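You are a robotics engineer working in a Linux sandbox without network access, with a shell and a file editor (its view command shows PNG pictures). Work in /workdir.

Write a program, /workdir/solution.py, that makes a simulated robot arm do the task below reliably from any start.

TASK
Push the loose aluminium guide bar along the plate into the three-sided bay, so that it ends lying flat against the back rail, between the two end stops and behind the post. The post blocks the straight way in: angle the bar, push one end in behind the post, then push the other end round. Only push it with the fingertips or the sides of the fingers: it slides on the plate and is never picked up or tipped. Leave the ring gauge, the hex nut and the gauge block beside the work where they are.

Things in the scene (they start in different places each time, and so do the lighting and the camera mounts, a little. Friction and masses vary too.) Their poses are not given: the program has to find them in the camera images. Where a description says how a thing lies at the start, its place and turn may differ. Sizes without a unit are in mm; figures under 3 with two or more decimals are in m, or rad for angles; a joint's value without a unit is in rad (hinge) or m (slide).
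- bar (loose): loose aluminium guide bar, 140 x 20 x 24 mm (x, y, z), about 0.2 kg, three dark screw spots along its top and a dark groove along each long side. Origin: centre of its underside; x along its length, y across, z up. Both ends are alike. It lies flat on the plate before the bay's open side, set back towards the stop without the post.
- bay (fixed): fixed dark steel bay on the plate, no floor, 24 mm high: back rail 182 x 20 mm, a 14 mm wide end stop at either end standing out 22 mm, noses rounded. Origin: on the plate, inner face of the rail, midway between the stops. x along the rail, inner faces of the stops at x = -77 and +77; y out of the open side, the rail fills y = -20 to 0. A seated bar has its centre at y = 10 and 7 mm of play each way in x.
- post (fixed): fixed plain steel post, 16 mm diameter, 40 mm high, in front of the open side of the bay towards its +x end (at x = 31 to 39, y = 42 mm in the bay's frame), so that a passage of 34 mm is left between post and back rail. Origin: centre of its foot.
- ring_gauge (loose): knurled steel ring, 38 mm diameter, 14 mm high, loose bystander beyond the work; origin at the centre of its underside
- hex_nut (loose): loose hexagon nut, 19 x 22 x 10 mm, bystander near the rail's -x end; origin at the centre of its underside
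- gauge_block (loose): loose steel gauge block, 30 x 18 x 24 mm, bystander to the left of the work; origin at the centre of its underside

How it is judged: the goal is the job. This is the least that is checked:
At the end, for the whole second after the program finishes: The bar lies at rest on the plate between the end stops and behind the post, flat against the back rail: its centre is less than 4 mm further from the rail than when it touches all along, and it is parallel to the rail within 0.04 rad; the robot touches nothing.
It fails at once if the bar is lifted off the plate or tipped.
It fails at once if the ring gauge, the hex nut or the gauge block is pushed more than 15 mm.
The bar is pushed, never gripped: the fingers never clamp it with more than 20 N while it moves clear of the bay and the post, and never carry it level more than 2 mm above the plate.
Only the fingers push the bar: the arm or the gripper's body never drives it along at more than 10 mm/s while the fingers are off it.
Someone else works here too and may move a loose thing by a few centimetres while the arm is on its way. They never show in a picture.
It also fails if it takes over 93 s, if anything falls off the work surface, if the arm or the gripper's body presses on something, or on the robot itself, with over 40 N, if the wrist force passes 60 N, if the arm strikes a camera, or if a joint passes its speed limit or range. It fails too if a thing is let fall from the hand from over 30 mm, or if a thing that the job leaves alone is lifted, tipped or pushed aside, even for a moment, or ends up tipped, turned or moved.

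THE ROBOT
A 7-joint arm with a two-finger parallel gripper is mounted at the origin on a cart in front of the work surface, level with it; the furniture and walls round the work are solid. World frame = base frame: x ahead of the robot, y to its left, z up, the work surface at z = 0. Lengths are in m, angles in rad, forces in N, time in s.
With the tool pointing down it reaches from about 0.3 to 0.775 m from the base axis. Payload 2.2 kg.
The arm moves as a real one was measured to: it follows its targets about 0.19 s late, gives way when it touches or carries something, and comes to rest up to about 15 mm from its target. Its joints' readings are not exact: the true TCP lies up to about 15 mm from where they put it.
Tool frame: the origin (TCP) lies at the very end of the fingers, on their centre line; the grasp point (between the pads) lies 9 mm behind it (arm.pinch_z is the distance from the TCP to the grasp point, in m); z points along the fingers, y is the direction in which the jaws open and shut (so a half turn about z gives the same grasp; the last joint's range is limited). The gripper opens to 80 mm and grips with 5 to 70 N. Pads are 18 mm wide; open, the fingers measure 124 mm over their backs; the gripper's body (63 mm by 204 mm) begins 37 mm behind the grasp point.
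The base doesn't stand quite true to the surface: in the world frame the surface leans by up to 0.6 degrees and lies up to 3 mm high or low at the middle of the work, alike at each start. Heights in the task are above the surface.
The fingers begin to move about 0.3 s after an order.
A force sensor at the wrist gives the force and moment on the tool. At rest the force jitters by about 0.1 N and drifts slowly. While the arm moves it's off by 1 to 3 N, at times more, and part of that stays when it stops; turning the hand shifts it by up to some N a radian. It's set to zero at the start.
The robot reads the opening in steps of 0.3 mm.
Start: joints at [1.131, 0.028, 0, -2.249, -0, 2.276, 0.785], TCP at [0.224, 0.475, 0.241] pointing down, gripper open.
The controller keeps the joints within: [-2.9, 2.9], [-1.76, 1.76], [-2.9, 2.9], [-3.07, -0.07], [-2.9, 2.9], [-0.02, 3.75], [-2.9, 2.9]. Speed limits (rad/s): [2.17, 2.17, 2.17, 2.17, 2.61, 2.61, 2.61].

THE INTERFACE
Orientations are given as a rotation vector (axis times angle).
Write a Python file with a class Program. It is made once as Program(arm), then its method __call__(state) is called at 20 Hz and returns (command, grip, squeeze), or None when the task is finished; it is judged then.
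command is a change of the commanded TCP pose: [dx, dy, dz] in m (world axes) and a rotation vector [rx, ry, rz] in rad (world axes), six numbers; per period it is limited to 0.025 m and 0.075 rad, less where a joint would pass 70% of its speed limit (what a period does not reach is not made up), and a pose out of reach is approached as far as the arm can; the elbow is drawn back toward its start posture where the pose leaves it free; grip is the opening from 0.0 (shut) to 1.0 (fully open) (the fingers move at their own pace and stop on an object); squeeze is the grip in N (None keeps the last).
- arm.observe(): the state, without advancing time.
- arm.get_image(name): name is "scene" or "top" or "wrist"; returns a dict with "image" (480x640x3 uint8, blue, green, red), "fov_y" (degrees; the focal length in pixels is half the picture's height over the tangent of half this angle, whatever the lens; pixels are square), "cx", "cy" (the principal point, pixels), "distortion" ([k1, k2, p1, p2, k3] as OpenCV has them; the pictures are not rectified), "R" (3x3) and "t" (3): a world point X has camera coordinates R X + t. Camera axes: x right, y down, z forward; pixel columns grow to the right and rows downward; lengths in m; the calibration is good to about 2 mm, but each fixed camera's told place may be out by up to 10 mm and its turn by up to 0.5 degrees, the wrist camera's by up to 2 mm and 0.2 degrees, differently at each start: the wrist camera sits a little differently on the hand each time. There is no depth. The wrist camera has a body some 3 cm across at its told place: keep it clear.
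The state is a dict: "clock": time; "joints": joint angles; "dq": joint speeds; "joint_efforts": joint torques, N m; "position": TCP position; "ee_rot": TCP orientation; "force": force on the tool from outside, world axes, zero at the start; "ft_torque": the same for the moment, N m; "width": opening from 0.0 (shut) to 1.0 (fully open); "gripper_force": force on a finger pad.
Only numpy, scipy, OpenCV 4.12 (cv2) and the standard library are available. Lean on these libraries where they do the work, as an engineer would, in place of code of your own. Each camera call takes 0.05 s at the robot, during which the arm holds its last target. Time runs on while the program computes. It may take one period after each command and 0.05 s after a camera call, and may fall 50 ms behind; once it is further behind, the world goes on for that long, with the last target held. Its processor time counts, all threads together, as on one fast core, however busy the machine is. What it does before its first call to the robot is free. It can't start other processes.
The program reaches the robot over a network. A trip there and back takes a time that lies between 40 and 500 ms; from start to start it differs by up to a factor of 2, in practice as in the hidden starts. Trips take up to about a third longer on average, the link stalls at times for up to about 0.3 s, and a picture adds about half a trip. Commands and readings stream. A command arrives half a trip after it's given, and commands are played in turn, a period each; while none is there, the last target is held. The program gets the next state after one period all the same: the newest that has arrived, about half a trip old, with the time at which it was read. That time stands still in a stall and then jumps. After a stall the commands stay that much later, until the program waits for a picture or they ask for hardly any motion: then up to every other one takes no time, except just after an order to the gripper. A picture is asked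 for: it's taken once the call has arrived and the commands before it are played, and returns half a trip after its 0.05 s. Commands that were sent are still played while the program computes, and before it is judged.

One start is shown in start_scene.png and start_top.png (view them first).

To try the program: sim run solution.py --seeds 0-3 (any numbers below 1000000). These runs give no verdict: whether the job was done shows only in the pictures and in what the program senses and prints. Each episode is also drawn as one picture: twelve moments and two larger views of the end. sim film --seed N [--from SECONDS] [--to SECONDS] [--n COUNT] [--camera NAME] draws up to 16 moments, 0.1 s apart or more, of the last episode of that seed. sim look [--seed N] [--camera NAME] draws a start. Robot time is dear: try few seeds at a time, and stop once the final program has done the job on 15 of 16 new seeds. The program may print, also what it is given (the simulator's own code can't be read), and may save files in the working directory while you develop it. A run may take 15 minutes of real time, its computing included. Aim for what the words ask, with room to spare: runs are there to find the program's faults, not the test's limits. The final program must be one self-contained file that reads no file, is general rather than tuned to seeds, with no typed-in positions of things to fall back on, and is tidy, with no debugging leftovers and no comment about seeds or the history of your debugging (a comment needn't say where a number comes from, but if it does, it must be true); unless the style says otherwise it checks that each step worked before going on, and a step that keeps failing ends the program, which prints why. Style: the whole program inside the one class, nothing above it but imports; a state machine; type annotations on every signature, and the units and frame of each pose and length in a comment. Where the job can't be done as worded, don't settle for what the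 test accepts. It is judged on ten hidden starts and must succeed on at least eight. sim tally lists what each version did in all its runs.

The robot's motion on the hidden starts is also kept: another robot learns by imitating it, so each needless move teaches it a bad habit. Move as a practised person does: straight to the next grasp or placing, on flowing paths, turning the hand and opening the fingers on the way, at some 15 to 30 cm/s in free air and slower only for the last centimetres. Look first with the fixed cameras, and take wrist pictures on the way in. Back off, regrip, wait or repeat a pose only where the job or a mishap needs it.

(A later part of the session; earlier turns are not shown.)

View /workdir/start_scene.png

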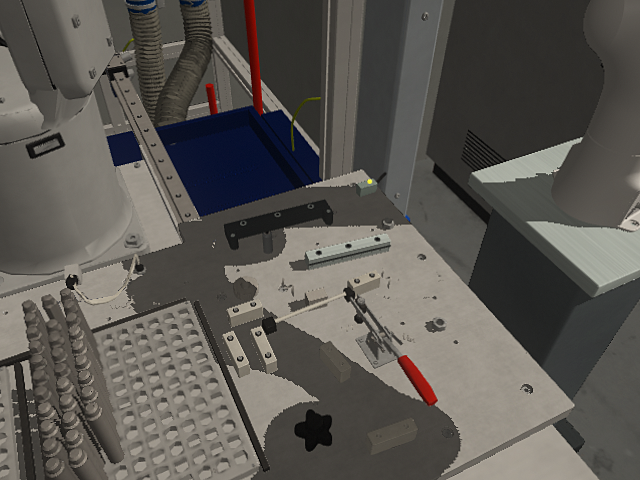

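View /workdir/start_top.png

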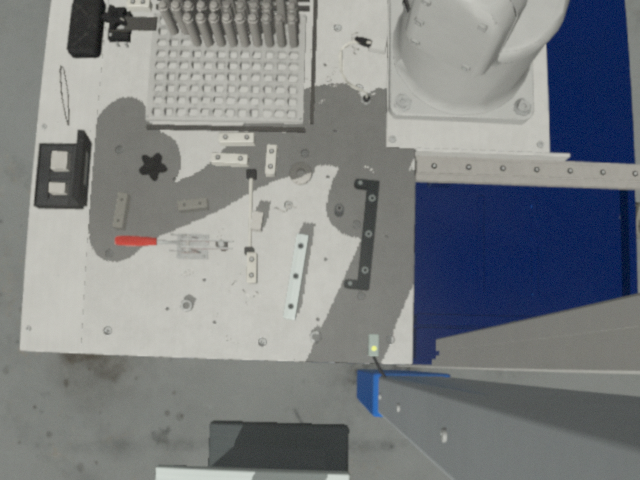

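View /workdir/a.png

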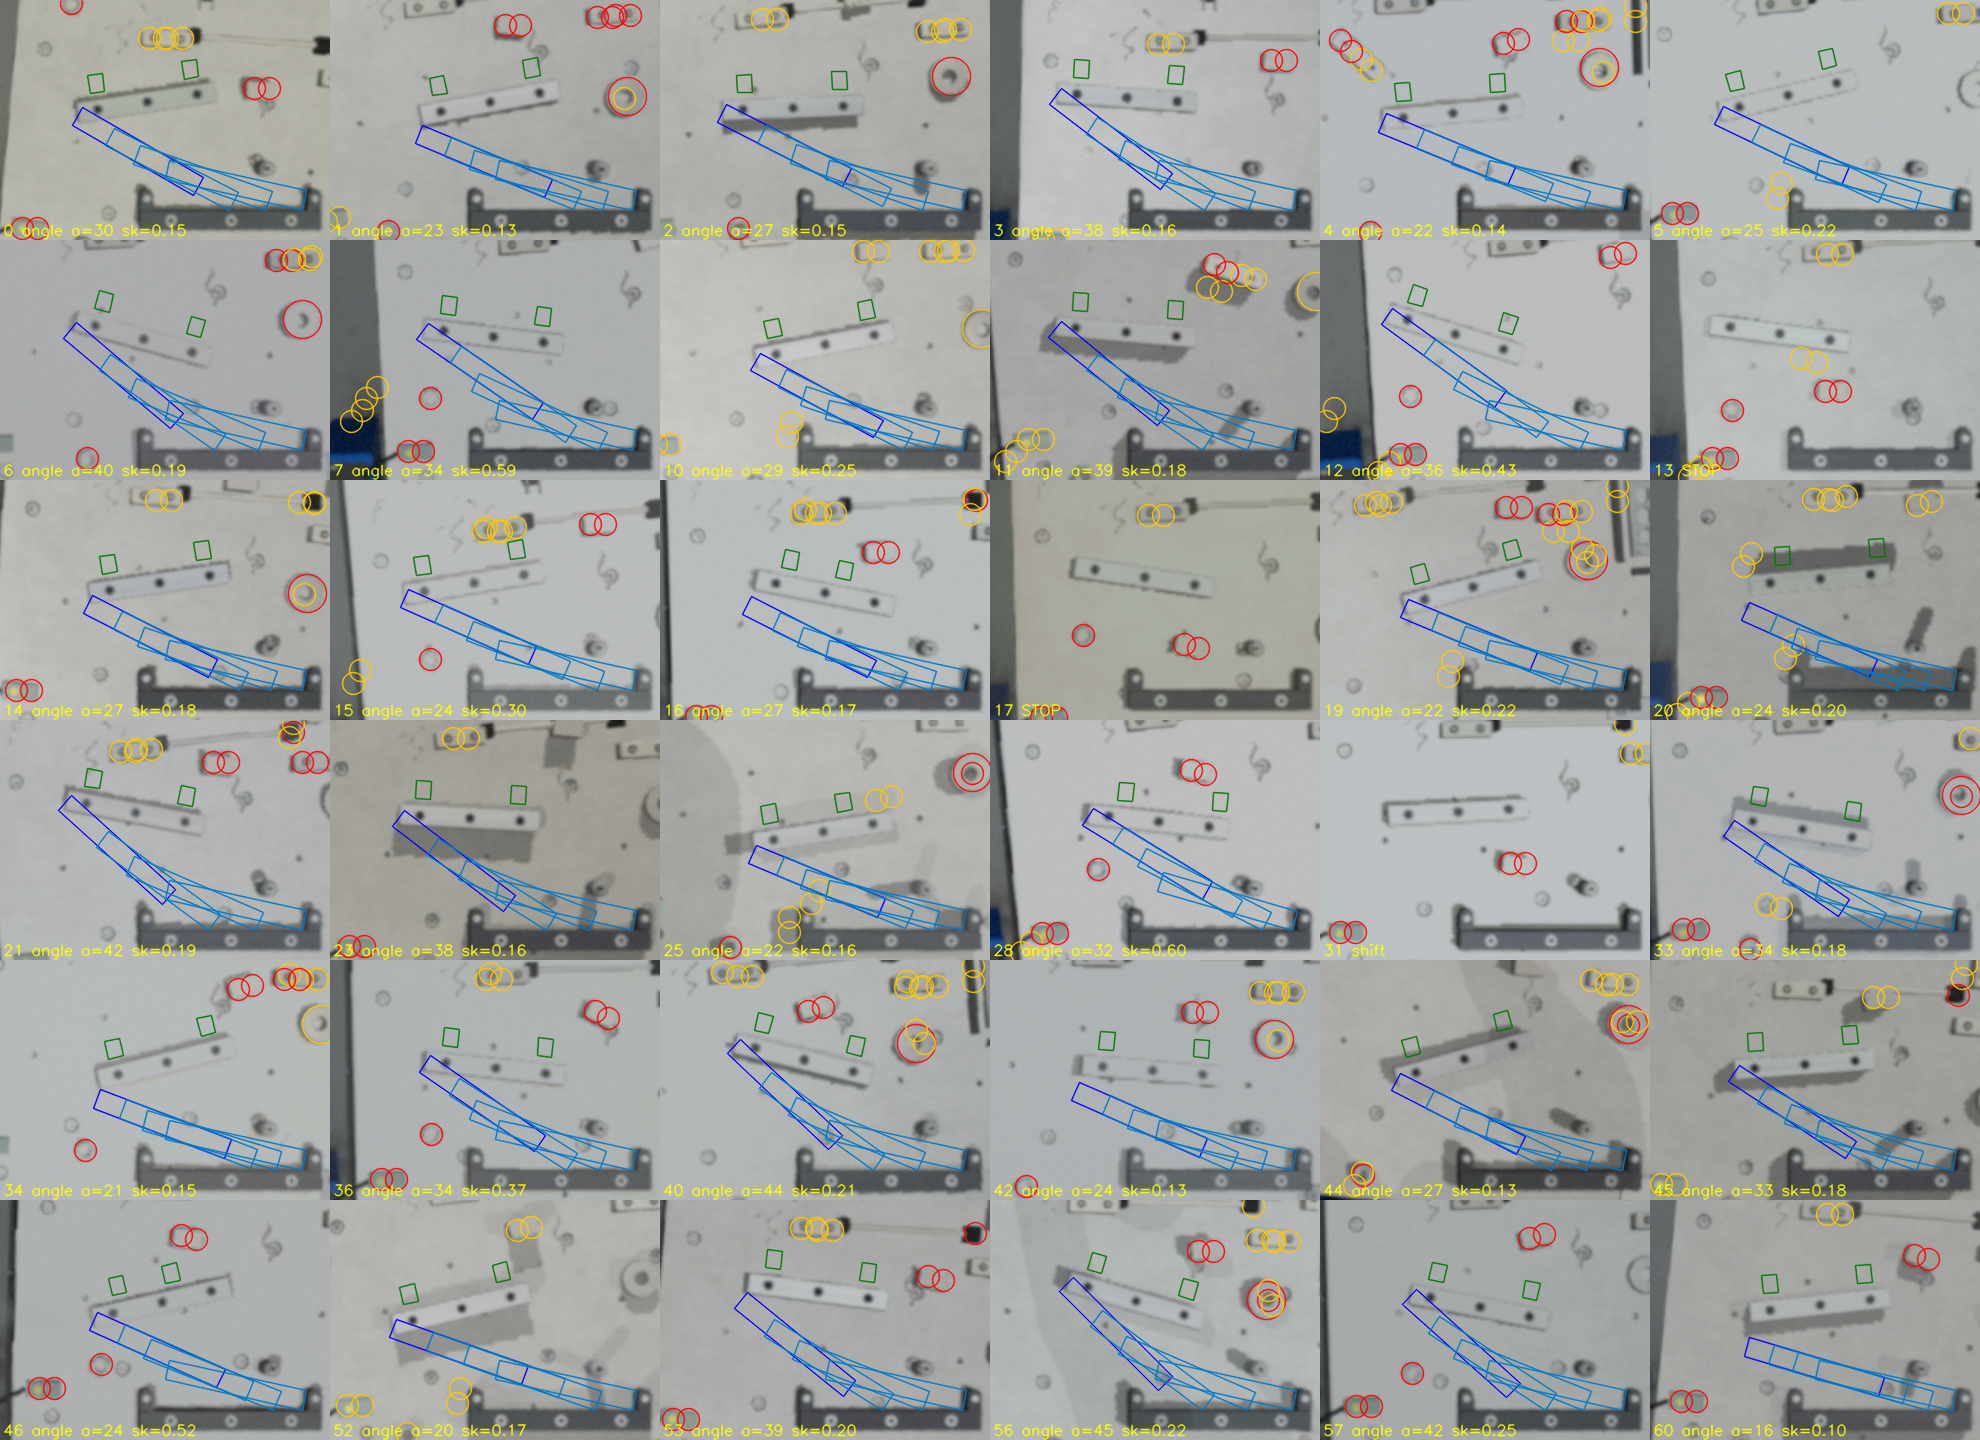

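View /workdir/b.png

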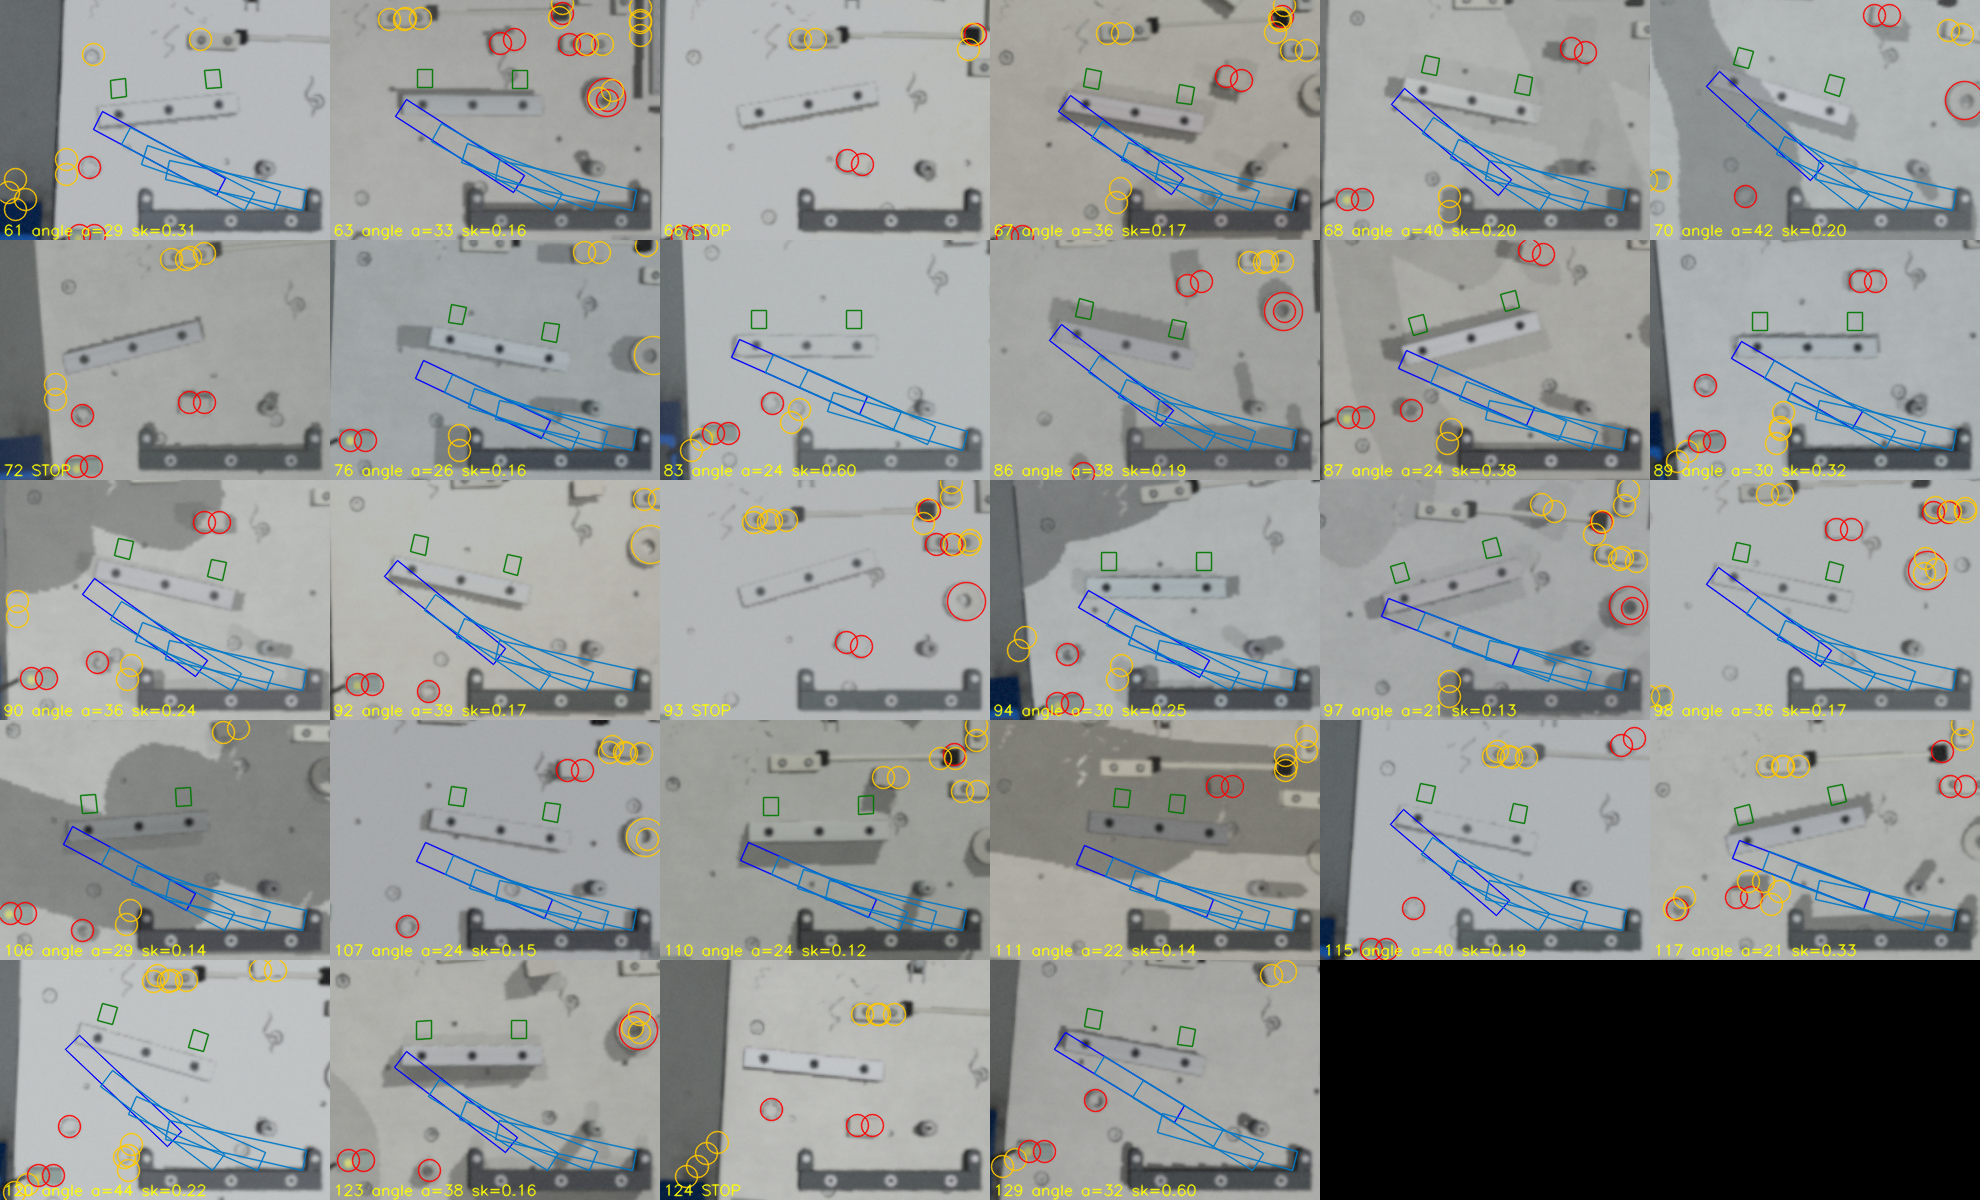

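```bash
cd /workdir; cat > devtail.py <<'E'

import pickle, time, os
_P = Program
class Program(_P):
    Pose=None
    def __init__(s, arm):
        super().__init__(arm); s.log=[]; s.pics=[]; s.ev=[]
        for n in ("approach","shift","angle","insert","seat","recover"):
            def w(f=getattr(s,'_'+n),n=n):
                print(f"{s.state['clock']:.1f} {n}"); s.ev.append((len(s.log),n)); return (yield from f())
            setattr(s,'_'+n,w)
    def _shoot(s,c):
        sh=super()._shoot(c); s.pics.append((len(s.log),c,{k:v for k,v in sh.items() if k!='log'},s.frame.copy(),s.bar)); return sh
    def _look(s,*a,**k):
        b,f=s.bar,s.frame.copy(); r=super()._look(*a,**k); F=lambda b:f"({b[0].real*1e3:.1f},{b[0].imag*1e3:.1f},{np.degrees(b[1]):.1f})"
        print('    exp',F(b),'saw',F(s.bar),'dframe',((s.frame-f)[:3]*1e3).round(1),np.degrees(s.frame-f)[3:].round(1)); return r
    def __call__(s,st):
        r=super().__call__(st)
        s.log.append((st,s.BLEND@s.path,s.frame.copy(),s.bias.copy()))
        if r is None:
            s._shoot('scene')
            n=f"{int(time.time()*1000)%10**8}"; print('log',n)
            pickle.dump((s.log,s.pics,s.ev,s.things),open(f'/workdir/data/r{n}.pkl','wb'))
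        return r
E
cat solution.py devtail.py > dev.py; sim run dev.py --seeds 1,7
```

```text
seed 1: ran (6.83 s)
  peaks (forces smoothed over 0.04 s; joint_speed as a share of its limit): {'wrist_N': 1.78, 'joint_speed': 0.38}
  printed:
    0.0 approach
    The wrist camera does not show the bay.
        exp (-83.4,108.4,8.8) saw (-83.4,108.4,8.8) dframe [0. 0. 0.] [0. 0. 0.]
    2.5 recover
    2.5 approach
    The wrist camera does not show the bay.
        exp (-83.5,108.4,8.5) saw (-83.5,108.4,8.5) dframe [0. 0. 0.] [0. 0. 0.]
    3.2 recover
    3.2 approach
    The wrist camera does not show the bay.
        exp (-83.6,108.4,8.5) saw (-83.6,108.4,8.5) dframe [0. 0. 0.] [0. 0. 0.]
    3.9 recover
    3.9 approach
    The wrist camera does not show the bay.
        exp (-83.5,108.5,8.5) saw (-83.5,108.5,8.5) dframe [0. 0. 0.] [0. 0. 0.]
    4.6 recover
    Stopped, the job is not done: the step 'approach' keeps failing.
    log 18144744
seed 7: ran (15.19 s)
  peaks (forces smoothed over 0.04 s; joint_speed as a share of its limit): {'wrist_N': 4.11, 'joint_speed': 0.52}
  printed:
    0.0 approach
        exp (-67.2,113.8,-6.7) saw (-66.8,114.7,-6.8) dframe [ 2.2 -8.   6.4] [ 0.6 -0.5 -0.5]
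    2.6 angle
        exp (-66.8,114.7,-6.8) saw (-66.9,115.2,-6.8) dframe [ 0.8  2.2 -0.8] [0.3 0.1 0.1]
    5.3 insert
        exp (-81.0,79.2,-36.0) saw (-89.3,83.5,-35.0) dframe [-0.  -0.  -0.7] [ 0. -0. -0.]
        exp (5.4,25.0,-12.6) saw (3.0,24.9,-11.8) dframe [-1.6  3.   0. ] [ 0.1 -0.2  0. ]
    9.8 seat
        exp (-1.5,10.0,0.0) saw (6.7,10.1,0.0) dframe [-1.5 -3.   0.5] [-0.1 -0.2  0.1]
    Bar seated: 0.1 mm from the rail, 0.001 rad from parallel.
    log 18151887
seed 1 drawn, picture: /workdir/pics/film_11_1.png
seed 7 drawn, picture: /workdir/pics/film_11_7.png
2 run
```

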